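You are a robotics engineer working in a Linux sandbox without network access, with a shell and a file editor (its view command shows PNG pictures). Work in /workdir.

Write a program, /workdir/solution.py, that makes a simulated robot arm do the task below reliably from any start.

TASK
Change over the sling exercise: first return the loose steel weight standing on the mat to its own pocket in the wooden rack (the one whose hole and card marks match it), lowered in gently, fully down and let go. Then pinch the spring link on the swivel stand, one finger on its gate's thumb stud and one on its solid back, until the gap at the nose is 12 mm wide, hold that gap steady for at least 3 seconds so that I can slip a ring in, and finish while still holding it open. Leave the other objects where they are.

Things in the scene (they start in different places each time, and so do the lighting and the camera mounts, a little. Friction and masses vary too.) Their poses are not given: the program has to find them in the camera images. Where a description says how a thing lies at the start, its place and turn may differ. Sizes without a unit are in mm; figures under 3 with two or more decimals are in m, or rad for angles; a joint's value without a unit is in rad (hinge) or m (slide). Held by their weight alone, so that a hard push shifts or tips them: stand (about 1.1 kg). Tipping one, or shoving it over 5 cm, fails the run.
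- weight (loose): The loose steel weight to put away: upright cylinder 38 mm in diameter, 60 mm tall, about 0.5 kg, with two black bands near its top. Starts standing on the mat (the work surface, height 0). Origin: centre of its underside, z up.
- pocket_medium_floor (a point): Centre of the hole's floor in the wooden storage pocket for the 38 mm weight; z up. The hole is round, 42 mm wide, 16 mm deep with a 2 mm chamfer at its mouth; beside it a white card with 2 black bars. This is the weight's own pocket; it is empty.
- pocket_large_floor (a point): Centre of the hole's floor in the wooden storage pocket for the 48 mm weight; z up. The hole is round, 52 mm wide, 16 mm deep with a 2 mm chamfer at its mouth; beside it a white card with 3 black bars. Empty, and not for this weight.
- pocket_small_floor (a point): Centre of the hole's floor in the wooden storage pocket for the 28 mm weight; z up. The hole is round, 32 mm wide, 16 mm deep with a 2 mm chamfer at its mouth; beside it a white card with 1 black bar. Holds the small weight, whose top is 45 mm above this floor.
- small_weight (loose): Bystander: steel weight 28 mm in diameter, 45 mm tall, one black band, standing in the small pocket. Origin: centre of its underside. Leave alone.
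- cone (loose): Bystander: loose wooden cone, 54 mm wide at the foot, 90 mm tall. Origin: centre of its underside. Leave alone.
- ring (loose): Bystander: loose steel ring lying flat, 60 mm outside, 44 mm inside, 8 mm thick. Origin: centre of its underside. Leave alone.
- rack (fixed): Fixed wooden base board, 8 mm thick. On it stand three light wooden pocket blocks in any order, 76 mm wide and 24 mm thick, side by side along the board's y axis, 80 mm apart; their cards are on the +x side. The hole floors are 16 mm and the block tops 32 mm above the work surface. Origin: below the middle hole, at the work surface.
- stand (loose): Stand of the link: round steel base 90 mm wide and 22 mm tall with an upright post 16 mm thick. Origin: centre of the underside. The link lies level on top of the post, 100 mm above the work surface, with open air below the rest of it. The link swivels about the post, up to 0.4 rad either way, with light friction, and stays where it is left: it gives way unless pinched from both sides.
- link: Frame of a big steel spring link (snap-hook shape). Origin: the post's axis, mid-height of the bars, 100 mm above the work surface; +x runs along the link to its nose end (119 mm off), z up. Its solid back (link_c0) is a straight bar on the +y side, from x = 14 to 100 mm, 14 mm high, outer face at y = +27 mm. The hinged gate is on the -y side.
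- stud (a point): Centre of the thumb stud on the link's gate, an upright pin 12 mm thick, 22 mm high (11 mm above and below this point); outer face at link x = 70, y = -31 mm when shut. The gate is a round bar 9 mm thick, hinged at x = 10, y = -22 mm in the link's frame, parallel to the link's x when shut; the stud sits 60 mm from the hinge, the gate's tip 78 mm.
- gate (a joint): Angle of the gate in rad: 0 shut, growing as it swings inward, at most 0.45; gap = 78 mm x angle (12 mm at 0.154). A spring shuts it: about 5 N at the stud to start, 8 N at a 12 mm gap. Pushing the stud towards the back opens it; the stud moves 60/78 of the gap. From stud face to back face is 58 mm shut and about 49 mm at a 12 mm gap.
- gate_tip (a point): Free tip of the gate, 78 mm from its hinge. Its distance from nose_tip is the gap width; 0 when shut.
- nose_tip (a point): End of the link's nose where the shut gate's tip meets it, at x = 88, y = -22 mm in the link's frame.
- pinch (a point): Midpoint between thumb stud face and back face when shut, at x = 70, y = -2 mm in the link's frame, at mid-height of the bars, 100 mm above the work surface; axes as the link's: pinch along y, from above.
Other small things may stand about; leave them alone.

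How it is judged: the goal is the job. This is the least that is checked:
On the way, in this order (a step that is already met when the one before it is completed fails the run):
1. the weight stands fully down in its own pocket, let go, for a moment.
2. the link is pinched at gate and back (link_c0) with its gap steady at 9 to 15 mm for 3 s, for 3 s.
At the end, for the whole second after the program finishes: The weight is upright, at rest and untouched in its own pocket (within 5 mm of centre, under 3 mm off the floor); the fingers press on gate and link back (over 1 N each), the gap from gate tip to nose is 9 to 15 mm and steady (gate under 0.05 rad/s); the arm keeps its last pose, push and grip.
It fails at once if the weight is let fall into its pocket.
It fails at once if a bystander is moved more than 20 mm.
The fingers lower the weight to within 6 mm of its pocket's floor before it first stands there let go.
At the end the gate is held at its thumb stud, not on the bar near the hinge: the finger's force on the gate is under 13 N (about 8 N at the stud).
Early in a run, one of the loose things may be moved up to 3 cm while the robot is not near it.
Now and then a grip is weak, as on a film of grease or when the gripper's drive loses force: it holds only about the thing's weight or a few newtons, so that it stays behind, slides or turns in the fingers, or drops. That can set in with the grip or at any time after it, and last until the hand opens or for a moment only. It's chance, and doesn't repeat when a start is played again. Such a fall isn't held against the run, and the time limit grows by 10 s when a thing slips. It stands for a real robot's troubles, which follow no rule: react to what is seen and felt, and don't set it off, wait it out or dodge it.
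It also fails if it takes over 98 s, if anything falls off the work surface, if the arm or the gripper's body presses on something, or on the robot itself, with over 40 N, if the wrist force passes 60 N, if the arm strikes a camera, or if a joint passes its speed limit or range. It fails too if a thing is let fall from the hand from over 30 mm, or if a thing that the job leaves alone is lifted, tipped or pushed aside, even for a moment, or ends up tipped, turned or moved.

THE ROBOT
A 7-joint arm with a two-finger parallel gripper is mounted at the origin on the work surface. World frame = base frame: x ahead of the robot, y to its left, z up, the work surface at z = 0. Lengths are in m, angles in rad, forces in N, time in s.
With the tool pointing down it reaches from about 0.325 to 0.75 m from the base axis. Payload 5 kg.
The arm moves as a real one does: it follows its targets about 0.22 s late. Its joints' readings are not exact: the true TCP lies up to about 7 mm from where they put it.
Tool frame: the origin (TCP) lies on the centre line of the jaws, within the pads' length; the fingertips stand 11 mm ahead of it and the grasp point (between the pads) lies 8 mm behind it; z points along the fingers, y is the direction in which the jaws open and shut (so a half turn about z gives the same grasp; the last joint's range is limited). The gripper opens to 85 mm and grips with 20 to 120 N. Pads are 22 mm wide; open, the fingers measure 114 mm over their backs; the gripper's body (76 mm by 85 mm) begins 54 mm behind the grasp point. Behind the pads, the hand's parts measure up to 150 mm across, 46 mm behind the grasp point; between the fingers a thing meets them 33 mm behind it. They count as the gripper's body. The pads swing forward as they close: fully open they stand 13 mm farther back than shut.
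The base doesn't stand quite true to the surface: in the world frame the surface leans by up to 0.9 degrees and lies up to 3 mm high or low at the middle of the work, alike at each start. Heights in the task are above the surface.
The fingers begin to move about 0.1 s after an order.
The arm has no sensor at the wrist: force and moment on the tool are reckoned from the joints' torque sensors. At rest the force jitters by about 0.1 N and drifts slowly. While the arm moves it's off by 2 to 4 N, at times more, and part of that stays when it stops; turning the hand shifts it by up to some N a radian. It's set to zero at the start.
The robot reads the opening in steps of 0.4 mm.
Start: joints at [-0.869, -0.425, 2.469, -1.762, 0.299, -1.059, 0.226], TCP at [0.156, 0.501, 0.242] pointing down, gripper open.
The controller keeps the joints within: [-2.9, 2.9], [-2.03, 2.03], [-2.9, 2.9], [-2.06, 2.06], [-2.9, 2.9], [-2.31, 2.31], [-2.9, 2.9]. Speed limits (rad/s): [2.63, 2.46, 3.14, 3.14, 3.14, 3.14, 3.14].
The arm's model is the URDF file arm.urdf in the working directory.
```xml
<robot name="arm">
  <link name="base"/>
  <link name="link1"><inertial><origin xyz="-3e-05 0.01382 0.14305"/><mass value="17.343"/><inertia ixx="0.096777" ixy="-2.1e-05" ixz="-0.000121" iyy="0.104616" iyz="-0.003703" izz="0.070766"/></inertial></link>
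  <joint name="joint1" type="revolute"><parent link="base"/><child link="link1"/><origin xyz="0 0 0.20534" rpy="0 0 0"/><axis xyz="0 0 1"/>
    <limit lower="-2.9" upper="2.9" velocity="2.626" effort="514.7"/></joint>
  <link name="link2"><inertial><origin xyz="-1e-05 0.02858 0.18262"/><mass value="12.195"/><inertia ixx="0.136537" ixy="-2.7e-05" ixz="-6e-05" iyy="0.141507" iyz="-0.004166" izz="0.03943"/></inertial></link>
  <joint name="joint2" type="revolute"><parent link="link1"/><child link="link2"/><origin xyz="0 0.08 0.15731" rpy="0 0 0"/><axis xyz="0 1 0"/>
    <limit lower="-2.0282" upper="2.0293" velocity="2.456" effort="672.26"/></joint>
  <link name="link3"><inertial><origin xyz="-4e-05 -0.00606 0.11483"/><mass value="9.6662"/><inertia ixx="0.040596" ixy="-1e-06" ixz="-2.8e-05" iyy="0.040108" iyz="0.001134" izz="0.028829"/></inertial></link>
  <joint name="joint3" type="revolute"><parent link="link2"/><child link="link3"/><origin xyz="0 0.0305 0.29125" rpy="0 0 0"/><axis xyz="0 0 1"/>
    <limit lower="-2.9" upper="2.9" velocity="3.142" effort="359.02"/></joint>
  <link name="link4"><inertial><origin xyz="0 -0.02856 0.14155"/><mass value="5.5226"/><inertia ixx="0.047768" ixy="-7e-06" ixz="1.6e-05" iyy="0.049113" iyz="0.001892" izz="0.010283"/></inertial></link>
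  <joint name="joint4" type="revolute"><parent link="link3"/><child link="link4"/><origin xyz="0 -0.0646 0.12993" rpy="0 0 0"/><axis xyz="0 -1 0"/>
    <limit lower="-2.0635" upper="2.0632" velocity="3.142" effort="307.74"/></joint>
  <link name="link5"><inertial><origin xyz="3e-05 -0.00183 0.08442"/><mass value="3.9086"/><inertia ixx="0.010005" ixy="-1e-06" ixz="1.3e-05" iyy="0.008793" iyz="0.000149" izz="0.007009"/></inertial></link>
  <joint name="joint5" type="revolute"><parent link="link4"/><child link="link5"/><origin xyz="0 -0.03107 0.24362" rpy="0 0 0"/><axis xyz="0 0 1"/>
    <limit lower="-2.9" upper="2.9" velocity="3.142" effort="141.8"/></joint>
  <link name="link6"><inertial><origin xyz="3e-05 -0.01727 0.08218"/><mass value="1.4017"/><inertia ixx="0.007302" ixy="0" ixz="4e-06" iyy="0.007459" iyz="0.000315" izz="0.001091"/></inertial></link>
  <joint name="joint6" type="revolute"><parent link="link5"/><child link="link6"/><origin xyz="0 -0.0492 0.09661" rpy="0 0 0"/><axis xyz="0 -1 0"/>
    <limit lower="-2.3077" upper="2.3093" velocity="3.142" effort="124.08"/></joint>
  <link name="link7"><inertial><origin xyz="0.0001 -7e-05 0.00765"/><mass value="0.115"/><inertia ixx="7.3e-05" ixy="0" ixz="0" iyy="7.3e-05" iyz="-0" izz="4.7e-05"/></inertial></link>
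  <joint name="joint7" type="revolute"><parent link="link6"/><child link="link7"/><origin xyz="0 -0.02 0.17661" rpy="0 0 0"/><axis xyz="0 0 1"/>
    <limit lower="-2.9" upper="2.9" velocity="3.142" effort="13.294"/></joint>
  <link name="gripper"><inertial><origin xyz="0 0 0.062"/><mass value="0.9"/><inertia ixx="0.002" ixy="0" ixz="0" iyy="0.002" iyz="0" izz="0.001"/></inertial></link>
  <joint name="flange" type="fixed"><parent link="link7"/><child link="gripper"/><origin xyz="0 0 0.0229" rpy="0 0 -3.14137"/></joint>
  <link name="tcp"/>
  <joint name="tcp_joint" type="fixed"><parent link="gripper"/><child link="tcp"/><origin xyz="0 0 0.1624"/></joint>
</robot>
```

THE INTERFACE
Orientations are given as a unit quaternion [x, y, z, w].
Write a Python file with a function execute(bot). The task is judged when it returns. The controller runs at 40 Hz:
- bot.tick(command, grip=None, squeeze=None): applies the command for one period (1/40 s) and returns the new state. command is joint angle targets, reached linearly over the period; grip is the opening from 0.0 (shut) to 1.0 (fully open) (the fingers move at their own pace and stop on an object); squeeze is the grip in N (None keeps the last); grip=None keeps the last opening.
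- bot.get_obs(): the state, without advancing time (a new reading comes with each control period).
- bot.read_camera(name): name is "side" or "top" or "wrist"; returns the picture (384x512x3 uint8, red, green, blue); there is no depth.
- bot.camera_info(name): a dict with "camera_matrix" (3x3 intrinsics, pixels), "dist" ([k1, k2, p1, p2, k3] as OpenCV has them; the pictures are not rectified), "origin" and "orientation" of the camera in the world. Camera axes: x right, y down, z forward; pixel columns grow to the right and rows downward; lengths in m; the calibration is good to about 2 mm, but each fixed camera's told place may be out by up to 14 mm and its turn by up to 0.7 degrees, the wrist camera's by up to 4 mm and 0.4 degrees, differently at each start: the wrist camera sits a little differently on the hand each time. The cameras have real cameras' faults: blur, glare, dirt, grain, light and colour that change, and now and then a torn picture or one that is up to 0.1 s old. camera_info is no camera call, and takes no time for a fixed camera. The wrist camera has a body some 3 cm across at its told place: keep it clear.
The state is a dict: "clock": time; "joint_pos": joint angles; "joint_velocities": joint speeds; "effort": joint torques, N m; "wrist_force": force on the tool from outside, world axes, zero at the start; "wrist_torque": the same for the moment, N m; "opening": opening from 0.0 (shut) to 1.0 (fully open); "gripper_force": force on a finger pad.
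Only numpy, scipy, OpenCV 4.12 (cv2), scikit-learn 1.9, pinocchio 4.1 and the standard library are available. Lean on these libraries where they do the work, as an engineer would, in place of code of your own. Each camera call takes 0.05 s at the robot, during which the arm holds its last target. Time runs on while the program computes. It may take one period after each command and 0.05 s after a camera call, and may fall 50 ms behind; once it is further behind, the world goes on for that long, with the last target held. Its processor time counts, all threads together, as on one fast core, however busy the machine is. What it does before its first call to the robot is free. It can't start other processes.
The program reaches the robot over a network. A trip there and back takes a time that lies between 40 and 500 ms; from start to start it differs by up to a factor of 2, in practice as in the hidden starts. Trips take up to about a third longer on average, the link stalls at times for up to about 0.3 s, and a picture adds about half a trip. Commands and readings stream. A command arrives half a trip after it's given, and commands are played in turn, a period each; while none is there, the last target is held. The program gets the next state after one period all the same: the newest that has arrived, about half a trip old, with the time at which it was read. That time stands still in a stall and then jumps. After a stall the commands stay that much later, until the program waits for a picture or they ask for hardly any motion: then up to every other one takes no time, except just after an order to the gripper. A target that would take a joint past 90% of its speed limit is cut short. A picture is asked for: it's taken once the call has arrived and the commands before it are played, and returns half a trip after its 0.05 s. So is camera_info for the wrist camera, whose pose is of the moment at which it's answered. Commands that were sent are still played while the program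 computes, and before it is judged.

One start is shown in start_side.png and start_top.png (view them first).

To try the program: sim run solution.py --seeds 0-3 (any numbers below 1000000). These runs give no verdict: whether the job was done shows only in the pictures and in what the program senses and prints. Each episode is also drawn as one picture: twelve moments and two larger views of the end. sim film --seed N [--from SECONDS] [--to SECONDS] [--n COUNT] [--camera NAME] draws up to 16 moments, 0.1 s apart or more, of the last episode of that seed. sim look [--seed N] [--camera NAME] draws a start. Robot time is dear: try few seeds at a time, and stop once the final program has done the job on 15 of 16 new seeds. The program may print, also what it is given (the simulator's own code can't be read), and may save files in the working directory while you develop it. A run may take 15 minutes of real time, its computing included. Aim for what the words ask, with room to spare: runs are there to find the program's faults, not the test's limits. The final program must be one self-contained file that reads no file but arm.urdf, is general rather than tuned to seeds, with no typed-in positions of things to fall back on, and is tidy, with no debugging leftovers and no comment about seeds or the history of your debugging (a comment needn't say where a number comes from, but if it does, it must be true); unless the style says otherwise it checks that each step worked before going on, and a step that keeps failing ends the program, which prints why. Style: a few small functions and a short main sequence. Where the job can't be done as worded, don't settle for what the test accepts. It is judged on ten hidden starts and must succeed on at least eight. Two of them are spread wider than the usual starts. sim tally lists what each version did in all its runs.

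View /workdir/start_side.png

View /workdir/start_top.png

```bash
cd /workdir; ls -la; sim --help; sim run --help; sim look --help; sim film --help; nproc; python3 -V
```

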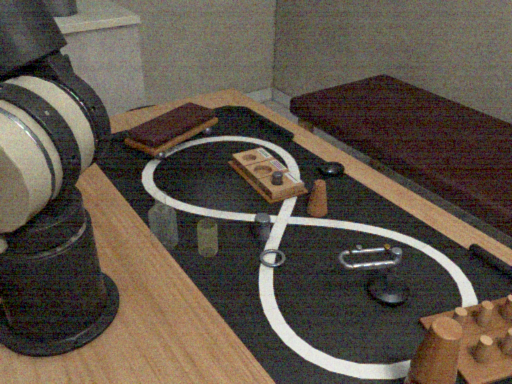

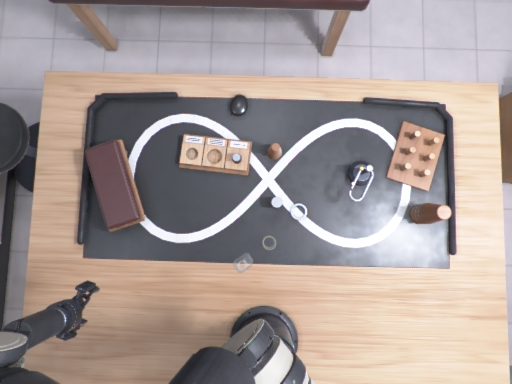

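```text
total 624
drwxr-xr-x  3 agent agent   4096 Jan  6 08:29 .
drwxr-xr-x 23 root  root    4096 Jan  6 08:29 ..
-rw-r--r--  1 agent agent   3500 Jan  1  1970 arm.urdf
drwxr-xr-x  2 agent agent   4096 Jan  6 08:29 pics
-rw-r--r--  1 agent agent 390624 Jan  1  1970 start_side.png
-rw-r--r--  1 agent agent 225349 Jan  1  1970 start_top.png
usage: sim [-h] {run,look,film,tally} ...

positional arguments:
  {run,look,film,tally}

options:
  -h, --help            show this help message and exit
usage: sim run [-h] [--seeds SEEDS] [--film] program

positional arguments:
  program

options:
  -h, --help     show this help message and exit
  --seeds SEEDS
  --film
usage: sim look [-h] [--seed SEED] [--camera CAMERA]

options:
  -h, --help       show this help message and exit
  --seed SEED
  --camera CAMERA
usage: sim film [-h] [--seed SEED] [--from START] [--to STOP] [--n N]
                [--camera CAMERA]

options:
  -h, --help       show this help message and exit
  --seed SEED
  --from START
  --to STOP
  --n N
  --camera CAMERA
4
Python 3.13.15
```

```bash
cd /workdir; for s in 0 1 2 3 4 5; do sim look --seed $s --camera top; done; sim look --seed 0 --camera wrist; sim look --seed 1; ls pics; sim tally
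```

```text
picture: /workdir/pics/look_1.png
picture: /workdir/pics/look_2.png
picture: /workdir/pics/look_3.png
picture: /workdir/pics/look_4.png
picture: /workdir/pics/look_5.png
picture: /workdir/pics/look_6.png
picture: /workdir/pics/look_7.png
picture: /workdir/pics/look_8.png
look_1.png
look_2.png
look_3.png
look_4.png
look_5.png
look_6.png
look_7.png
look_8.png
no runs yet
```

```bash
cd /workdir; python3 -c "
import cv2,numpy as np
I=[cv2.imread(f'pics/look_{i}.png') for i in range(1,9)]
print([i.shape for i in I])
cv2.imwrite('m.png',np.vstack([np.hstack(I[0:3]),np.hstack(I[3:6])]))
"
```

View /workdir/m.png

View /workdir/pics/look_7.png

View /workdir/pics/look_8.png

```text
[(384, 512, 3), (384, 512, 3), (384, 512, 3), (384, 512, 3), (384, 512, 3), (384, 512, 3), (384, 512, 3), (384, 512, 3)]
```

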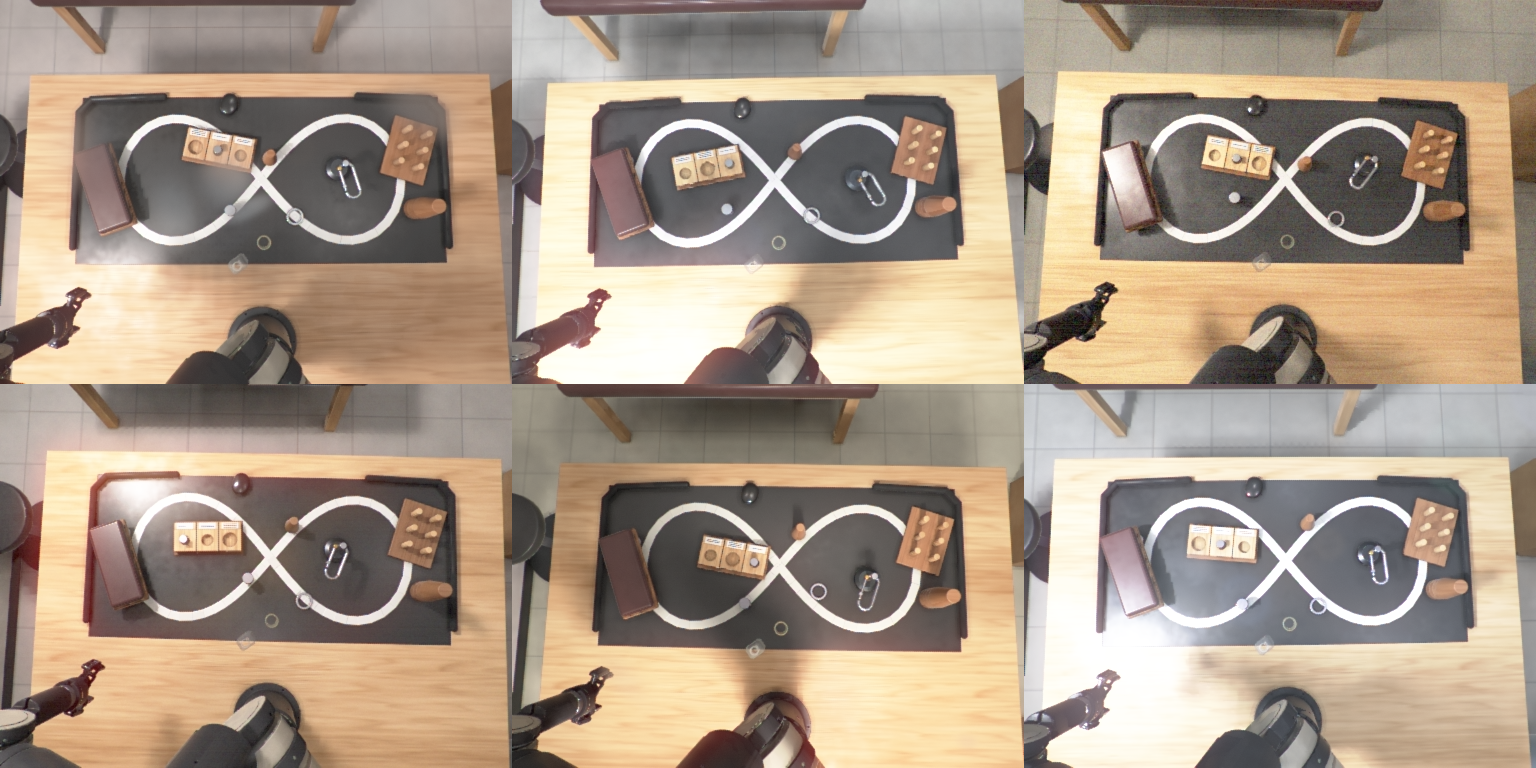

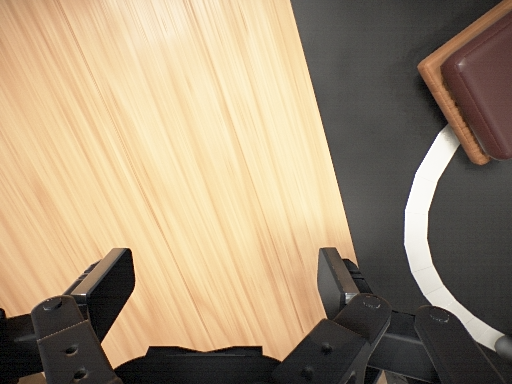

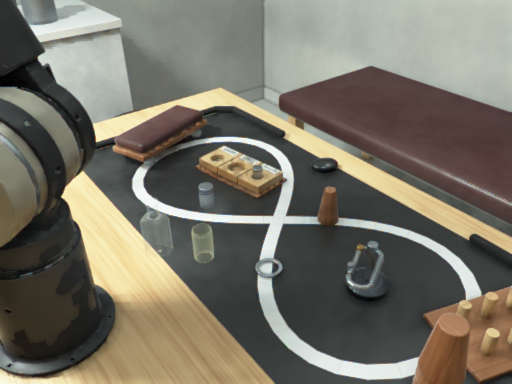

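```bash
cd /workdir; mkdir -p dev data; cat > dev/probe.py <<'E'
import numpy as np, pinocchio as pin, time
from scipy.spatial.transform import Rotation as R
def execute(bot):
    np.set_printoptions(precision=4,suppress=True)
    m=pin.buildModelFromUrdf('arm.urdf'); d=m.createData()
    o=bot.get_obs(); print(o)
    q=np.array(o['joint_pos'])
    pin.framesForwardKinematics(m,d,q); T=d.oMf[m.getFrameId('tcp')].homogeneous
    print(T)
    for c in ['side','top','wrist']:
        i=bot.camera_info(c); print(c,i,bot.get_obs()['clock'])
    C=np.eye(4);C[:3,:3]=R.from_quat(i['orientation']).as_matrix();C[:3,3]=i['origin']
    print(np.linalg.inv(T)@C)
    for k in range(3):
        bot.read_camera('wrist'); print(bot.get_obs()['clock'])
    for k in range(5):
        o=bot.tick(q); print(o['clock'],o['joint_pos'],o['wrist_force'])
E
sim run dev/probe.py --seeds 0
```

```text
seed 0: ran (2.58 s)
  peaks (forces smoothed over 0.04 s; joint_speed as a share of its limit): {'wrist_N': 0.03, 'joint_speed': 0.0}
  printed:
    {'clock': 0.0, 'joint_pos': array([-0.8694, -0.4253,  2.4696, -1.7627,  0.2989, -1.0587,  0.2258]), 'joint_velocities': array([-0.0029, -0.0013, -0.0025, -0.0001,  0.0014,  0.0041,  0.0006]), 'effort': array([  0.5587,  54.3077, -14.0344,  23.3558,  -1.8159,  -0.0519,
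             0.0188]), 'wrist_force': array([0., 0., 0.]), 'wrist_torque': array([-0.0019, -0.0013, -0.0029]), 'gripper_force': 0.0, 'opening': 1.002096018735363}
    [[ 0.2973  0.9548  0.0002  0.1561]
     [ 0.9548 -0.2973 -0.0008  0.501 ]
     [-0.0007  0.0005 -1.      0.242 ]
     [ 0.      0.      0.      1.    ]]
    side {'camera_matrix': array([[488.7147,   0.    , 253.7827],
           [  0.    , 488.576 , 193.5693],
           [  0.    ,   0.    ,   1.    ]]), 'dist': array([0., 0., 0., 0., 0.]), 'origin': array([-0.0667, -0.7805,  0.7065]), 'orientation': array([ 0.8358, -0.2667,  0.1499, -0.4559])} 0.0
    top {'camera_matrix': array([[347.904,   0.   , 258.196],
           [  0.   , 347.456, 191.476],
           [  0.   ,   0.   ,   1.   ]]), 'dist': array([-0.0541,  0.0611, -0.001 , -0.0001, -0.0206]), 'origin': array([0.3974, 0.0143, 1.2248]), 'orientation': array([-0.7016,  0.7108, -0.0364,  0.0346])} 0.0
    wrist {'camera_matrix': array([[313.112,   0.   , 255.588],
           [  0.   , 312.664, 188.196],
           [  0.   ,   0.   ,   1.   ]]), 'dist': array([-0.0549,  0.062 ,  0.0002, -0.    , -0.021 ]), 'origin': array([0.1934, 0.5676, 0.3732]), 'orientation': array([ 0.978 , -0.1484, -0.0222,  0.1449])} 0.0833
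    [[ 0.0006 -0.9573 -0.2892  0.0747]
     [ 1.      0.0008 -0.0007  0.0159]
     [ 0.0009 -0.2892  0.9573 -0.1312]
     [ 0.      0.      0.      1.    ]]
    0.4
    0.7083
    0.9917
    1.0 [-0.8694 -0.4253  2.4694 -1.7627  0.299  -1.0587  0.2258] [ 0.1269 -0.1339 -0.0197]
    1.025 [-0.8694 -0.4253  2.4694 -1.7627  0.299  -1.0587  0.2258] [ 0.424  -0.038  -0.1419]
    1.05 [-0.8694 -0.4253  2.4694 -1.7627  0.2989 -1.0587  0.2258] [-0.0026 -0.3011  0.0041]
    1.075 [-0.8694 -0.4253  2.4694 -1.7627  0.299  -1.0587  0.2258] [-0.0804 -0.1856  0.0716]
    1.1083 [-0.8694 -0.4253  2.4694 -1.7627  0.2989 -1.0587  0.2258] [ 0.2154 -0.1402  0.008 ]
seed 0 drawn, picture: /workdir/pics/film_1_0.png
1 run
```

```bash
cd /workdir; cat > dev/ik.py <<'E'
import numpy as np, pinocchio as pin, time, cv2
from scipy.spatial.transform import Rotation as R
np.set_printoptions(precision=2,suppress=True,linewidth=150)
m=pin.buildModelFromUrdf('arm.urdf'); d=m.createData(); F=m.getFrameId('tcp')
LIM=np.array([2.9,2.03,2.9,2.06,2.9,2.31,2.9])
def down(yaw): return R.from_euler('z',yaw).as_matrix()@np.diag([1.,-1,-1])
def ik(q,p,Rm,n=3,null=0.02):
    for i in range(n):
        J=pin.computeFrameJacobian(m,d,q,F,pin.LOCAL_WORLD_ALIGNED); T=pin.updateFramePlacement(m,d,F)
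        e=np.r_[p-T.translation,pin.log3(Rm@T.rotation.T)]
        Ji=np.linalg.pinv(J)
        g=-(q/LIM)**7
        q=q+Ji@e+(np.eye(7)-Ji@J)@g*null*(i==0)
    return q
q0=np.array([-0.869, -0.425, 2.469, -1.762, 0.299, -1.059, 0.226])
K=np.array([[347.9,0,258.2],[0,347.5,191.5],[0,0,1]]);Rc=R.from_quat([-0.7016,  0.7108, -0.0364,  0.0346]).as_matrix();o=np.array([0.3974, 0.0143, 1.2248])
for u,v,z in [(220,150,.03),(231,210,.06),(340,170,.02),(264,243,.07),(237,263,.1),(440,207,.2),(410,150,.05),(270,155,.09)]:
    r=Rc@np.linalg.inv(K)@[u,v,1]; print(o+r*(z-o[2])/r[2])
q=q0;p=np.array([.156,.501,.242]);y=1.27
for p1,y1 in [([.5,.15,.25],0),([.38,.05,.05],0),([.35,.05,.25],0),([.6,.2,.07],0),([.45,-.3,.25],0),([.45,-.3,.1],0.6),([.36,-.25,.1],-.6),([.55,-.38,.1],0)]:
    p1=np.array(p1)
    for s in np.linspace(0,1,100): q=ik(q,p+(p1-p)*s,down(y+(y1-y)*s),null=.05)
    p,y=p1,y1; pin.forwardKinematics(m,d,q); print(p,y,q,d.oMi[4].translation)
E
python3 dev/ik.py
```

```text
[0.67 0.14 0.03]
[0.45 0.1  0.06]
[ 0.59 -0.28  0.02]
[ 0.34 -0.01  0.07]
[0.28 0.08 0.1 ]
[ 0.45 -0.52  0.2 ]
[ 0.65 -0.51  0.05]
[ 0.63 -0.03  0.09]
[0.5  0.15 0.25] 0 [-1.71 -0.64  2.08 -1.72  0.61 -1.15  0.18] [0.17 0.18 0.73]
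[0.38 0.05 0.05] 0 [-1.86 -0.92  2.27 -2.26  1.33 -0.67 -0.62] [0.23 0.25 0.66]
[0.35 0.05 0.25] 0 [-1.65 -1.03  1.4  -2.12  1.02 -1.42 -0.63] [0.12 0.32 0.64]
[0.6  0.2  0.07] 0 [-1.97 -1.43  1.85 -1.37  1.37 -1.33 -0.15] [0.28 0.33 0.48]
[ 0.45 -0.3   0.25] 0 [-2.67 -0.97  1.79 -1.58  0.97 -1.38 -0.99] [0.34 0.03 0.65]
[ 0.45 -0.3   0.1 ] 0.6 [-2.73 -1.09  2.07 -1.74  1.11 -1.05 -1.67] [0.38 0.01 0.61]
[ 0.36 -0.25  0.1 ] -0.6 [-2.61 -1.26  1.81 -2.05  1.4  -1.22 -0.85] [0.39 0.09 0.55]
[ 0.55 -0.38  0.1 ] 0 [-2.96 -1.33  1.96 -1.2   1.19 -1.31 -0.93] [ 0.41 -0.06  0.52]
```

```bash
cd /workdir; cat >> dev/ik.py <<'E'
print()
def ik6(q,p,Rm,j3):
    q=q.copy();q[2]=j3;idx=[0,1,3,4,5,6]
    for i in range(100):
        J=pin.computeFrameJacobian(m,d,q,F,pin.LOCAL_WORLD_ALIGNED); T=pin.updateFramePlacement(m,d,F)
        e=np.r_[p-T.translation,pin.log3(Rm@T.rotation.T)]
        q[idx]+=np.clip(np.linalg.lstsq(J[:,idx],e,rcond=None)[0],-.1,.1)
    return q
for p in [[.36,0,.04],[.40,0,.04],[.44,.1,.04],[.36,.05,.2],[.72,.2,.06],[.45,-.3,.1],[.4,-.38,.1],[.62,-.38,.1]]:
    print(p)
    for j3 in [2.8,2.5,2.1,1.7,1.3]:
        print('   ',ik6(np.array([-2,-.6,2.4,-1.7,.3,-1,0]),np.array(p),down(0),j3))
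    for j3 in [-.8,-.4,0,.4,.8]:
        print('   f',ik6(np.array([0,.6,0,-1.7,0,1,0.]),np.array(p),down(0),j3))
E
python3 dev/ik.py | tail -n +18
```

```text
[0.36, 0, 0.04]
    [-2.11 -0.59  2.8  -2.41  0.82 -0.26 -0.06]
    [-2.03 -0.76  2.5  -2.34  1.24 -0.45 -0.59]
    [-1.96 -1.14  2.1  -2.32  1.58 -0.9  -1.02]
    [-1.09  0.67  1.7  -2.72 -1.   -0.82  1.46]
    [-2.15 -2.09  1.3  -2.27  1.84 -2.09 -1.13]
   f [ 0.6  -0.2  -0.8  -1.37  0.92 -0.2  -1.2 ]
   f [ 0.29 -0.27 -0.4  -1.5   1.   -0.2  -1.2 ]
   f [-1.49 -0.9   0.   -2.36  1.2  -1.4  -1.16]
   f [-0.19  0.47  0.4  -2.39 -0.53 -0.35  0.68]
   f [-0.53  0.44  0.8  -2.55 -0.87 -0.41  1.05]
[0.4, 0, 0.04]
    [-2.18 -0.62  2.8  -2.29  0.66 -0.32  0.05]
    [-2.07 -0.78  2.5  -2.23  1.1  -0.49 -0.47]
    [-1.99 -1.15  2.1  -2.2   1.49 -0.91 -0.91]
    [-2.02 -1.66  1.7  -2.18  1.71 -1.51 -1.07]
    [-0.87  0.58  1.3  -2.54 -0.98 -0.69  1.23]
   f [ 0.6  -0.2  -0.8  -1.3   0.97 -0.2  -1.2 ]
   f [ 0.24 -0.23 -0.4  -1.48  1.   -0.2  -1.2 ]
   f [-1.34 -1.    0.   -2.45  1.2  -1.2  -1.04]
   f [-0.19  0.52  0.4  -2.26 -0.47 -0.44  0.59]
   f [-0.52  0.5   0.8  -2.41 -0.79 -0.5   0.94]
[0.44, 0.1, 0.04]
    [-2.04 -0.67  2.8  -2.13  0.54 -0.42  0.33]
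    [-1.92 -0.83  2.5  -2.08  0.97 -0.57 -0.13]
    [-1.83 -1.17  2.1  -2.04  1.4  -0.94 -0.56]
    [-1.84 -1.63  1.7  -2.02  1.68 -1.48 -0.73]
    [-0.64  0.68  1.3  -2.37 -0.97 -0.83  1.37]
   f [ 0.6 -0.2 -0.8 -1.3  1.  -0.2 -1.2]
   f [ 0.4  -0.3  -0.4  -1.3   1.08 -0.2  -1.2 ]
   f [-1.08 -0.99  0.   -2.36  1.2  -1.2  -1.  ]
   f [-2.47 -2.3   0.4  -1.89  2.54 -2.61 -0.14]
   f [-0.29  0.57  0.8  -2.24 -0.74 -0.61  1.07]
[0.36, 0.05, 0.2]
    [-1.78  0.21  2.8  -2.42 -0.09 -0.92  1.08]
    [-1.14  0.6   2.5  -2.5  -0.53 -1.48  1.2 ]
    [-1.4  -0.    2.1  -2.3  -0.3  -1.17  0.6 ]
    [-1.8 -0.4  1.7 -1.9  0.1 -0.8  0.2]
    [-2.  -0.6  1.3 -1.8  0.3 -1.   0. ]
   f [ 0.6  -0.2  -0.8  -1.3   0.92 -0.2  -1.2 ]
   f [ 0.4  -0.23 -0.4  -1.3   1.   -0.2  -1.2 ]
   f [-1.34 -0.8   0.   -1.76  1.07 -1.4  -1.  ]
   f [-0.99 -0.4   0.4  -1.97  1.    0.   -0.6 ]
   f [-1.4  -0.8   0.8  -3.1  -0.68  0.6   1.4 ]
[0.72, 0.2, 0.06]
    [-2.38 -1.18  2.8  -0.84  0.34 -1.17  0.49]
    [-2.31 -1.27  2.5  -0.82  0.66 -1.21  0.34]
    [-2.28 -1.42  2.1  -0.78  1.08 -1.32  0.19]
    [-2.31 -1.58  1.7  -0.72  1.48 -1.48  0.12]
    [-2.4  -1.7   1.3  -0.64  1.86 -1.63  0.12]
   f [ 0.4  -0.08 -0.8  -1.23  1.2  -0.2  -1.2 ]
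   f [ 0.23 -0.2  -0.4  -1.33  1.2  -0.2  -1.2 ]
   f [-2.76 -1.68  0.   -0.42  3.14 -1.88  0.38]
   f [-2.67 -1.73  0.4  -0.46  2.73 -1.84  0.29]
   f [-2.55 -1.75  0.8  -0.54  2.34 -1.77  0.2 ]
[0.45, -0.3, 0.1]
    [-2.97 -0.65  2.8  -1.82  0.31 -0.72 -0.34]
    [-2.83 -0.78  2.5  -1.79  0.64 -0.79 -0.65]
    [-2.73 -1.07  2.1  -1.74  1.08 -1.03 -1.05]
    [-2.75 -1.44  1.7  -1.7   1.46 -1.43 -1.29]
    [-2.87 -1.78  1.3  -1.65  1.76 -1.85 -1.33]
   f [-0.28  0.99 -0.8  -1.53 -2.34  0.98  1.82]
   f [-0.49  0.81 -0.4  -1.54 -2.77  0.87  2.11]
   f [-0.74  0.71  0.   -1.56 -3.14  0.87  2.4 ]
   f [-0.76  0.62  0.4  -1.72 -0.3  -0.86 -0.23]
   f [-1.6   0.7   0.8  -2.65 -1.2  -0.11  1.6 ]
[0.4, -0.38, 0.1]
    [-3.16 -0.67  2.8  -1.77  0.31 -0.75 -0.52]
    [-3.01 -0.8   2.5  -1.75  0.64 -0.81 -0.83]
    [-2.92 -1.08  2.1  -1.7   1.08 -1.04 -1.21]
    [-2.93 -1.45  1.7  -1.66  1.46 -1.43 -1.43]
    [-3.05 -1.77  1.3  -1.61  1.77 -1.84 -1.47]
   f [-0.46  1.   -0.8  -1.49 -2.34  1.    1.66]
   f [-0.67  0.83 -0.4  -1.5  -2.76  0.89  1.95]
   f [-0.91  0.73  0.   -1.52 -3.14  0.89  2.23]
   f [-1.16  0.7   0.4  -1.56 -3.46  0.94  2.48]
   f [-1.39  0.73  0.8  -1.6  -3.73  1.06  2.71]
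[0.62, -0.38, 0.1]
    [-3.17 -1.07  2.8  -0.95  0.32 -1.17 -0.33]
    [-3.09 -1.16  2.5  -0.94  0.63 -1.21 -0.49]
    [-3.05 -1.33  2.1  -0.89  1.04 -1.33 -0.67]
    [-3.08 -1.51  1.7  -0.84  1.44 -1.51 -0.76]
    [-3.17 -1.65  1.3  -0.77  1.83 -1.7  -0.77]
   f [-0.51  1.34 -0.8  -0.6  -2.35  1.38  2.21]
   f [-0.57  1.25 -0.4  -0.58 -2.75  1.36  2.35]
   f [-0.67  1.17  0.   -0.59 -3.14  1.38  2.48]
   f [-0.78  1.13  0.4  -0.63 -3.5   1.43  2.59]
   f [-0.81  1.01  0.8  -0.97 -0.67 -1.38 -0.17]
```

```bash
cd /workdir; cat > dev/ik2.py <<'E'
exec(open('dev/ik.py').read().split('q0=')[0])
from scipy.optimize import least_squares
rng=np.random.default_rng(0)
def res(q,p,Rm):
    pin.framesForwardKinematics(m,d,q);T=d.oMf[F]
    return np.r_[(p-T.translation)*100,pin.log3(Rm@T.rotation.T)*30,(q/LIM)**4*.3]
for p in [[.33,0,.04],[.37,0.05,.04],[.40,0.05,.04],[.44,0.05,.04],[.62,-.38,.1]]:
    S=[]
    for k in range(60):
        r=least_squares(res,rng.uniform(-1,1,7)*LIM*.9,bounds=(-LIM,LIM),args=(np.array(p),down(0)))
        if not any(np.abs(r.x-s[1])[:6].max()<.2 for s in S): S.append((r.cost,r.x,np.abs(r.fun[:6]).max()))
    print(p)
    for c,x,e in sorted(S,key=lambda s:s[0])[:10]:
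        pin.forwardKinematics(m,d,x);print('  %.3f'%c,x,'%.2f'%e,d.oMi[4].translation)
E
python3 dev/ik2.py
```

```text
[0.33, 0, 0.04]
  0.022 [ 0.69  1.28 -1.12 -1.87  1.4  -1.06 -1.07] 0.00 [0.25 0.31 0.54]
  0.025 [ 0.64  1.2   1.53  1.87 -1.94 -1.5  -1.22] 0.00 [0.27 0.34 0.46]
  0.037 [ 2.45 -1.34  1.18  1.87 -1.45  1.14 -2.04] 0.00 [ 0.25 -0.32  0.52]
  0.040 [ 2.48 -1.26 -1.47 -1.86  1.9   1.57 -1.92] 0.00 [ 0.27 -0.34  0.43]
  8.705 [ 2.54 -1.22  1.13  2.06  1.83 -1.05  1.28] 3.25 [ 0.26 -0.28  0.56]
  9.239 [0.65 1.36 1.28 2.06 1.14 1.73 1.66] 3.32 [0.28 0.33 0.39]
  9.251 [ 2.49 -1.36 -1.28 -2.06 -1.14 -1.73  1.48] 3.32 [ 0.28 -0.33  0.39]
  10.541 [ 2.81 -0.65  0.12  2.06 -0.04  0.54  2.9 ] 2.59 [ 0.22 -0.12  0.7 ]
  11.070 [-2.88 -0.61 -0.12  2.06 -2.9  -0.6  -0.06] 3.38 [0.25 0.02 0.7 ]
  12.669 [-0.34  0.61  0.27 -2.06  2.75  0.64 -2.9 ] 3.39 [ 0.26 -0.04  0.7 ]
[0.37, 0.05, 0.04]
  0.013 [ 0.79  1.26 -1.08 -1.75  1.31 -1.05 -0.82] 0.00 [0.21 0.33 0.55]
  0.016 [ 0.74  1.2   1.59  1.74 -1.94 -1.49 -0.98] 0.00 [0.23 0.36 0.46]
  0.036 [ 2.61 -1.35  1.17  1.74 -1.4   1.14 -2.01] 0.00 [ 0.3  -0.27  0.51]
  0.040 [ 2.65 -1.29 -1.48 -1.73  1.87  1.61 -1.89] 0.00 [ 0.32 -0.29  0.42]
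  1.164 [ 0.76  1.32 -1.19 -2.06 -1.67  1.13  1.92] 1.15 [0.23 0.33 0.53]
  1.185 [ 2.65 -1.32  1.19  2.06  1.67 -1.13  1.49] 1.16 [ 0.31 -0.26  0.53]
  1.283 [0.78 1.39 1.28 2.06 1.23 1.74 1.81] 1.20 [0.24 0.37 0.38]
  1.303 [ 2.63 -1.39 -1.28 -2.06 -1.23 -1.74  1.6 ] 1.20 [ 0.32 -0.29  0.38]
  2.145 [-2.69 -0.6  -0.17  2.06 -2.9  -0.55  0.1 ] 1.54 [0.24 0.07 0.7 ]
  2.330 [-0.22  0.6   0.23 -2.06  2.84  0.56 -2.9 ] 1.38 [ 0.25 -0.01  0.7 ]
[0.4, 0.05, 0.04]
  0.009 [ 0.75  1.24 -1.04 -1.67  1.25 -1.03 -0.74] 0.00 [0.23 0.32 0.55]
  0.012 [ 0.7   1.2   1.62  1.65 -1.94 -1.5  -0.93] 0.00 [0.24 0.35 0.46]
  0.034 [ 2.63 -1.36  1.17  1.65 -1.37  1.16 -2.08] 0.00 [ 0.31 -0.27  0.51]
  0.037 [ 2.66 -1.29 -1.5  -1.64  1.85  1.62 -1.96] 0.00 [ 0.33 -0.29  0.42]
  0.045 [ 0.73  1.26 -1.13 -2.04 -1.67  1.05  1.92] 0.01 [0.23 0.32 0.55]
  0.047 [0.73 1.17 1.48 2.05 1.18 1.46 1.82] 0.01 [0.24 0.35 0.47]
  0.066 [ 2.64 -1.34  1.19  2.04  1.62 -1.13  1.49] 0.01 [ 0.31 -0.27  0.52]
  0.068 [ 2.64 -1.25 -1.41 -2.05 -1.22 -1.57  1.57] 0.01 [ 0.32 -0.29  0.43]
  0.131 [-2.66 -0.6  -0.21  2.06 -2.89 -0.51  0.09] 0.15 [0.24 0.07 0.7 ]
  0.165 [-0.29  0.6   0.29 -2.06  2.81  0.54 -2.9 ] 0.19 [ 0.26 -0.03  0.7 ]
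[0.44, 0.05, 0.04]
  0.006 [ 0.69  1.22 -0.97 -1.56  1.14 -1.01 -0.64] 0.00 [0.24 0.3  0.56]
  0.030 [ 0.68  1.28 -1.13 -1.92 -1.72  1.06  2.01] 0.00 [0.25 0.31 0.54]
  0.030 [0.67 1.16 1.55 1.93 1.17 1.45 1.9 ] 0.00 [0.26 0.34 0.47]
  0.034 [ 2.66 -1.38  1.17  1.53 -1.34  1.18 -2.18] 0.00 [ 0.32 -0.26  0.5 ]
  0.047 [-2.03 -0.94 -1.39  2.03 -2.1  -1.17 -0.75] 0.01 [0.26 0.3  0.56]
  0.049 [-0.92  1.02  1.5  -2.04  2.05  1.28 -2.12] 0.01 [ 0.32 -0.25  0.53]
  0.050 [-1.92 -1.36  1.93 -2.06  1.54 -1.16 -0.79] 0.01 [0.26 0.33 0.51]
  0.052 [ 2.68 -1.36  1.2   1.92  1.66 -1.16  1.39] 0.00 [ 0.32 -0.26  0.51]
  0.052 [-0.99  1.41 -1.89  2.05 -1.57  1.21 -2.11] 0.01 [ 0.33 -0.27  0.49]
  0.053 [ 2.67 -1.26 -1.45 -1.92 -1.24 -1.58  1.48] 0.00 [ 0.33 -0.28  0.43]
[0.62, -0.38, 0.1]
  0.001 [-0.68  1.04  0.55 -0.84 -0.48 -1.36 -0.28] 0.00 [ 0.33 -0.2   0.55]
  0.006 [-1.15  1.39 -1.86  1.2   1.84 -1.38 -0.01] 0.00 [ 0.28 -0.32  0.5 ]
  0.007 [-0.52  1.17  1.93  0.76  1.04  1.63  1.92] 0.00 [ 0.42 -0.09  0.47]
  0.009 [-0.48  1.3   1.67  0.3  -1.74 -1.8  -0.79] 0.00 [ 0.43 -0.09  0.41]
  0.009 [-0.47  1.48 -1.3  -0.66 -1.85  1.48  2.04] 0.00 [ 0.41 -0.1   0.46]
  0.020 [ 2.51 -1.46  1.25  0.65  1.89 -1.47 -0.01] 0.00 [ 0.28 -0.32  0.47]
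  0.021 [ 2.53 -1.23 -1.75 -0.74 -1.21 -1.71  0.12] 0.00 [ 0.27 -0.34  0.44]
  0.029 [-1.17  1.21 -2.37  0.92 -0.77  1.24  2.6 ] 0.00 [ 0.29 -0.29  0.55]
  0.030 [ 2.54 -1.15 -0.1   0.61  0.09  1.38  2.49] 0.00 [ 0.29 -0.26  0.53]
  0.049 [ 2.45 -1.51 -0.54 -0.37  0.58  1.94  2.65] 0.00 [ 0.29 -0.31  0.35]
```

```bash
cd /workdir; cat > dev/collect.py <<'E'
import numpy as np, pinocchio as pin, time, cv2, pickle, os
from scipy.spatial.transform import Rotation as R
np.set_printoptions(precision=4,suppress=True,linewidth=150)
m=pin.buildModelFromUrdf('arm.urdf'); d=m.createData(); F=m.getFrameId('tcp')
LIM=np.array([2.9,2.03,2.9,2.06,2.9,2.31,2.9])
POST=np.array([0.3,.9,-.5,-1.3,.5,-1.1,0]); W=np.array([0,.3,.3,1,.1,.1,0])
def down(yaw): return R.from_euler('z',yaw).as_matrix()@np.diag([1.,-1,-1])
def fk(q):
    pin.framesForwardKinematics(m,d,q); return d.oMf[F].homogeneous.copy()
def ik(q,p,Rm,n=3,null=0.0):
    for i in range(n):
        J=pin.computeFrameJacobian(m,d,q,F,pin.LOCAL_WORLD_ALIGNED); T=pin.updateFramePlacement(m,d,F)
        e=np.r_[p-T.translation,pin.log3(Rm@T.rotation.T)]
        Ji=np.linalg.pinv(J)
        dq=Ji@e+(np.eye(7)-Ji@J)@(W*(POST-q))*null
        q=q+dq/max(1,np.abs(dq).max()/.2)
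    return q
def execute(bot):
    out={}
    q=np.array(bot.get_obs()['joint_pos'])
    def snap(n,c):
        t=bot.get_obs()['clock']
        im=bot.read_camera(c); i=bot.camera_info(c); o=bot.get_obs()
        out[n]=(im,i,fk(o['joint_pos']),o)
        if c=='wrist':
            C=np.eye(4);C[:3,:3]=R.from_quat(i['orientation']).as_matrix();C[:3,3]=i['origin']
            print(n,round(o['clock']-t,2),(np.linalg.inv(fk(o['joint_pos']))@C)[:3,3],(fk(o['joint_pos'])-fk(q))[:3,3],o['wrist_force'])
    def go(p,yaw):
        nonlocal q
        g=ik(ik(POST,np.array(p),down(yaw),60,.5),np.array(p),down(yaw))
        n=int(40*(0.6+np.abs(g-q).max()/1.2))
        for s in np.linspace(0,1,n):
            bot.tick(q+(g-q)*(s**3*(10-15*s+6*s*s)))
        q=g
        for k in range(20): bot.tick(q)
    snap('top','top');snap('side','side');snap('w0','wrist')
    go([.50,.13,.25],0);snap('w1','wrist')
    go([.62,.15,.13],0);snap('w2','wrist')
    go([.44,.1,.14],0);snap('w3','wrist')
    go([.52,-.3,.18],0);snap('w4','wrist')
    pickle.dump(out,open('data/c%d.pkl'%time.time_ns(),'wb'))
if __name__=='__main__':
    q0=np.array([-0.869, -0.425, 2.469, -1.762, 0.299, -1.059, 0.226])
    for p in [[.5,.13,.25],[.35,0,.04],[.35,0,.2],[.44,.1,.04],[.44,.1,.14],[.62,.15,.13],[.73,.2,.06],[.73,.2,.16],[.52,-.3,.18],[.62,-.4,.18],[.4,-.2,.1]]:
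        g=ik(ik(POST,np.array(p),down(0),60,.5),np.array(p),down(0));print(p,g.round(2),fk(g)[:3,3])
    g=ik(POST,np.array([.5,.13,.25]),down(0),60,.5)
    for s in np.linspace(0,1,11):print(fk(q0+(g-q0)*s)[:3,2:].T.ravel())
E
python3 dev/collect.py
```

```text
[0.5, 0.13, 0.25] [ 0.66  0.72 -0.57 -1.26  0.38 -1.27  0.09] [0.5  0.13 0.25]
[0.35, 0, 0.04] [ 0.61  1.   -0.79 -1.87  1.05 -0.76 -0.8 ] [0.35 0.   0.04]
[0.35, 0, 0.2] [ 0.77  0.72 -0.98 -1.76  0.68 -1.05 -0.46] [ 0.35 -0.    0.2 ]
[0.44, 0.1, 0.04] [ 0.71  1.02 -0.67 -1.6   0.81 -0.82 -0.31] [0.44 0.1  0.04]
[0.44, 0.1, 0.14] [ 0.76  0.86 -0.74 -1.56  0.66 -0.99 -0.18] [0.44 0.1  0.14]
[0.62, 0.15, 0.13] [ 0.41  0.95 -0.2  -1.02  0.18 -1.18  0.22] [0.62 0.15 0.13]
[0.73, 0.2, 0.06] [ 0.14  1.18  0.67 -0.65 -0.62 -1.44  0.52] [0.73 0.2  0.06]
[0.73, 0.2, 0.16] [ 0.06  1.09  0.97 -0.6  -0.82 -1.67  0.55] [0.73 0.2  0.16]
[0.52, -0.3, 0.18] [-0.28  0.87 -0.33 -1.1   0.27 -1.22 -0.59] [ 0.52 -0.3   0.18]
[0.62, -0.4, 0.18] [-0.71  1.02  0.68 -0.64 -0.56 -1.6  -0.32] [ 0.62 -0.4   0.18]
[0.4, -0.2, 0.1] [ 0.06  0.92 -0.73 -1.59  0.73 -0.92 -0.93] [ 0.4 -0.2  0.1]
[ 0.0001 -0.     -1.      0.156   0.5013  0.2424]
[-0.0004  0.1852 -0.9827  0.1941  0.5312  0.3266]
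[-0.0139  0.3392 -0.9406  0.2387  0.5359  0.3954]
[-0.0313  0.4533 -0.8908  0.2901  0.5206  0.4378]
[-0.0459  0.5241 -0.8504  0.3447  0.491   0.4479]
[-0.0553  0.5511 -0.8326  0.396   0.4511  0.4267]
[-0.0602  0.5337 -0.8435  0.4378  0.4022  0.3819]
[-0.0616  0.47   -0.8805  0.4666  0.3437  0.3263]
[-0.0575  0.3578 -0.932   0.4833  0.2757  0.276 ]
[-0.0407  0.1984 -0.9793  0.4927  0.2017  0.2465]
[ 0.   -0.   -1.    0.5   0.13  0.25]
```

```bash
cd /workdir; time sim run dev/collect.py --seeds 0-7 2>&1 | head -80; ls data
```

```text
seed 0: ran (12.66 s)
  peaks (forces smoothed over 0.04 s; joint_speed as a share of its limit): {'wrist_N': 1.28, 'joint_speed': 0.58}
  printed:
    w0 0.47 [ 0.0747  0.0159 -0.1312] [0.0001 0.     0.    ] [ 0.1599 -0.1013  0.1082]
    w1 0.44 [ 0.0747  0.0159 -0.1312] [0.     0.     0.0001] [ 5.244  -6.2372 -2.0739]
    w2 0.46 [ 0.0747  0.016  -0.1312] [-0.0002  0.0002 -0.0002] [ 4.6582 -4.965  -0.2634]
    w3 0.44 [ 0.0746  0.0159 -0.1312] [-0.     -0.0002 -0.0004] [ 6.0471 -6.0956 -0.1588]
    w4 0.46 [ 0.0746  0.0159 -0.1312] [0.0003 0.0006 0.    ] [ 4.6052 -6.105  -1.2283]
seed 1: ran (12.67 s)
  peaks (forces smoothed over 0.04 s; joint_speed as a share of its limit): {'wrist_N': 1.28, 'joint_speed': 0.58}
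  printed:
    w0 0.47 [ 0.0747  0.0159 -0.1312] [ 0. -0.  0.] [-0.1449  0.1418 -0.2722]
    w1 0.48 [ 0.0746  0.0159 -0.1312] [0. 0. 0.] [-7.0597  0.9654 -0.8287]
    w2 0.45 [ 0.0747  0.0159 -0.1312] [-0.0002  0.0003 -0.0001] [-4.3417  2.3457  0.2593]
    w3 0.47 [ 0.0747  0.0159 -0.1312] [-0.     -0.0001 -0.0003] [-6.4179  1.3185  0.7264]
    w4 0.44 [ 0.0747  0.0159 -0.1312] [ 0.0002  0.0005 -0.    ] [-4.5353  0.2557 -0.9604]
seed 2: ran (13.07 s)
  peaks (forces smoothed over 0.04 s; joint_speed as a share of its limit): {'wrist_N': 1.28, 'joint_speed': 0.58}
  printed:
    w0 0.47 [ 0.0747  0.0159 -0.1312] [ 0.0001 -0.      0.    ] [ 0.111  -0.0754 -0.0434]
    w1 0.62 [ 0.0747  0.0159 -0.1312] [-0. -0. -0.] [ 0.212  -0.1938  1.3176]
    w2 0.52 [ 0.0747  0.0159 -0.1312] [-0.0002  0.0001 -0.0002] [-2.7235 -1.4304  0.8755]
    w3 0.51 [ 0.0747  0.0159 -0.1312] [-0.     -0.0001 -0.0003] [-0.4632 -2.7687 -1.137 ]
    w4 0.52 [ 0.0747  0.0159 -0.1312] [0.0004 0.0008 0.    ] [-1.9612 -1.8564  0.0613]
seed 3: ran (13.37 s)
  peaks (forces smoothed over 0.04 s; joint_speed as a share of its limit): {'wrist_N': 1.29, 'joint_speed': 0.58}
  printed:
    w0 0.57 [ 0.0747  0.0159 -0.1312] [ 0.0001 -0.      0.    ] [-0.0296 -0.0422 -0.3516]
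    w1 0.61 [ 0.0747  0.0159 -0.1312] [-0. -0. -0.] [-1.237  -0.7866 -2.2535]
    w2 0.59 [ 0.0746  0.0158 -0.1312] [-0.0002  0.     -0.0002] [-0.364  -3.0631 -1.112 ]
    w3 0.57 [ 0.0747  0.0159 -0.1312] [-0.     -0.0001 -0.0003] [-0.1382 -1.5847 -1.9657]
    w4 0.54 [ 0.0747  0.0159 -0.1312] [0.0001 0.0002 0.    ] [-0.3618 -1.6499 -3.8662]
seed 4: ran (12.36 s)
  peaks (forces smoothed over 0.04 s; joint_speed as a share of its limit): {'wrist_N': 1.28, 'joint_speed': 0.58}
  printed:
    w0 0.41 [ 0.0746  0.0159 -0.1312] [ 0. -0.  0.] [-0.0098 -0.1998 -0.1576]
    w1 0.42 [ 0.0746  0.0159 -0.1312] [0.     0.     0.0001] [2.3487 5.1765 0.0073]
    w2 0.42 [ 0.0747  0.0159 -0.1312] [-0.0002  0.0005  0.0001] [2.1887 3.8486 1.9409]
    w3 0.39 [ 0.0746  0.0159 -0.1312] [ 0.     -0.0003 -0.0004] [ 3.5384  7.6763 -0.8638]
    w4 0.44 [ 0.0747  0.0159 -0.1312] [0.0002 0.0004 0.    ] [0.9213 7.0433 0.7203]
seed 5: ran (12.35 s)
  peaks (forces smoothed over 0.04 s; joint_speed as a share of its limit): {'wrist_N': 1.7, 'joint_speed': 0.58}
  printed:
    w0 0.38 [ 0.0747  0.0159 -0.1312] [0.0001 0.     0.    ] [-0.0621 -0.1894  0.0401]
    w1 0.41 [ 0.0747  0.0159 -0.1312] [0. 0. 0.] [ 4.6446 -1.8878  1.0544]
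    w2 0.39 [ 0.0747  0.0159 -0.1313] [-0.0002  0.0004  0.0001] [ 5.4434 -2.888   0.8144]
    w3 0.39 [ 0.0746  0.0159 -0.1312] [ 0.     -0.0002 -0.0004] [ 5.8267 -0.7204  0.8251]
    w4 0.38 [ 0.0747  0.0159 -0.1312] [ 0.0008  0.0015 -0.    ] [ 4.3935 -0.4749  0.3202]
seed 6: ran (13.37 s)
  peaks (forces smoothed over 0.04 s; joint_speed as a share of its limit): {'wrist_N': 1.51, 'joint_speed': 0.58}
  printed:
    w0 0.7 [ 0.0746  0.0159 -0.1312] [0. 0. 0.] [0.1032 0.0344 0.215 ]
    w1 0.55 [ 0.0747  0.0159 -0.1312] [-0.  0. -0.] [-0.0203 -4.463  -0.3266]
    w2 0.55 [ 0.0746  0.0159 -0.1312] [-0.0002  0.0001 -0.0002] [ 1.8988 -4.8021  1.8583]
    w3 0.54 [ 0.0747  0.0159 -0.1312] [-0.     -0.0001 -0.0003] [ 3.2184 -5.8573 -0.357 ]
    w4 0.57 [ 0.0747  0.0159 -0.1312] [0.0002 0.0004 0.    ] [ 1.4373 -4.0375  0.2259]
seed 7: ran (13.51 s)
  peaks (forces smoothed over 0.04 s; joint_speed as a share of its limit): {'wrist_N': 1.28, 'joint_speed': 0.58}
  printed:
    w0 0.54 [ 0.0747  0.0159 -0.1312] [0. 0. 0.] [ 0.0666  0.2562 -0.1077]
    w1 0.54 [ 0.0747  0.0159 -0.1312] [0.     0.     0.0001] [-0.9028 -2.3665  1.5043]
    w2 0.58 [ 0.0747  0.0159 -0.1312] [-0.0002  0.0001 -0.0002] [ 0.1136 -2.7436  1.8846]
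    w3 0.55 [ 0.0747  0.0159 -0.1312] [-0.     -0.0001 -0.0003] [-0.2102 -2.3178 -1.172 ]
    w4 0.78 [ 0.0747  0.0159 -0.1312] [0.     0.0001 0.    ] [ 1.4339 -4.2458 -0.3921]
seed 0 drawn, picture: /workdir/pics/film_9_0.png
seed 1 drawn, picture: /workdir/pics/film_9_1.png
seed 2 drawn, picture: /workdir/pics/film_9_2.png
seed 3 drawn, picture: /workdir/pics/film_9_3.png
seed 4 drawn, picture: /workdir/pics/film_9_4.png
seed 5 drawn, picture: /workdir/pics/film_9_5.png
seed 6 drawn, picture: /workdir/pics/film_9_6.png
seed 7 drawn, picture: /workdir/pics/film_9_7.png
8 run
c1799224423241087702.pkl
c1799224423394080013.pkl
c1799224423504744297.pkl
c1799224423557853723.pkl
c1799224437357286631.pkl
c1799224437457567315.pkl
c1799224438822586134.pkl
c1799224439041763731.pkl

real	0m34.520s
user	0m0.028s
sys	0m0.011s
```

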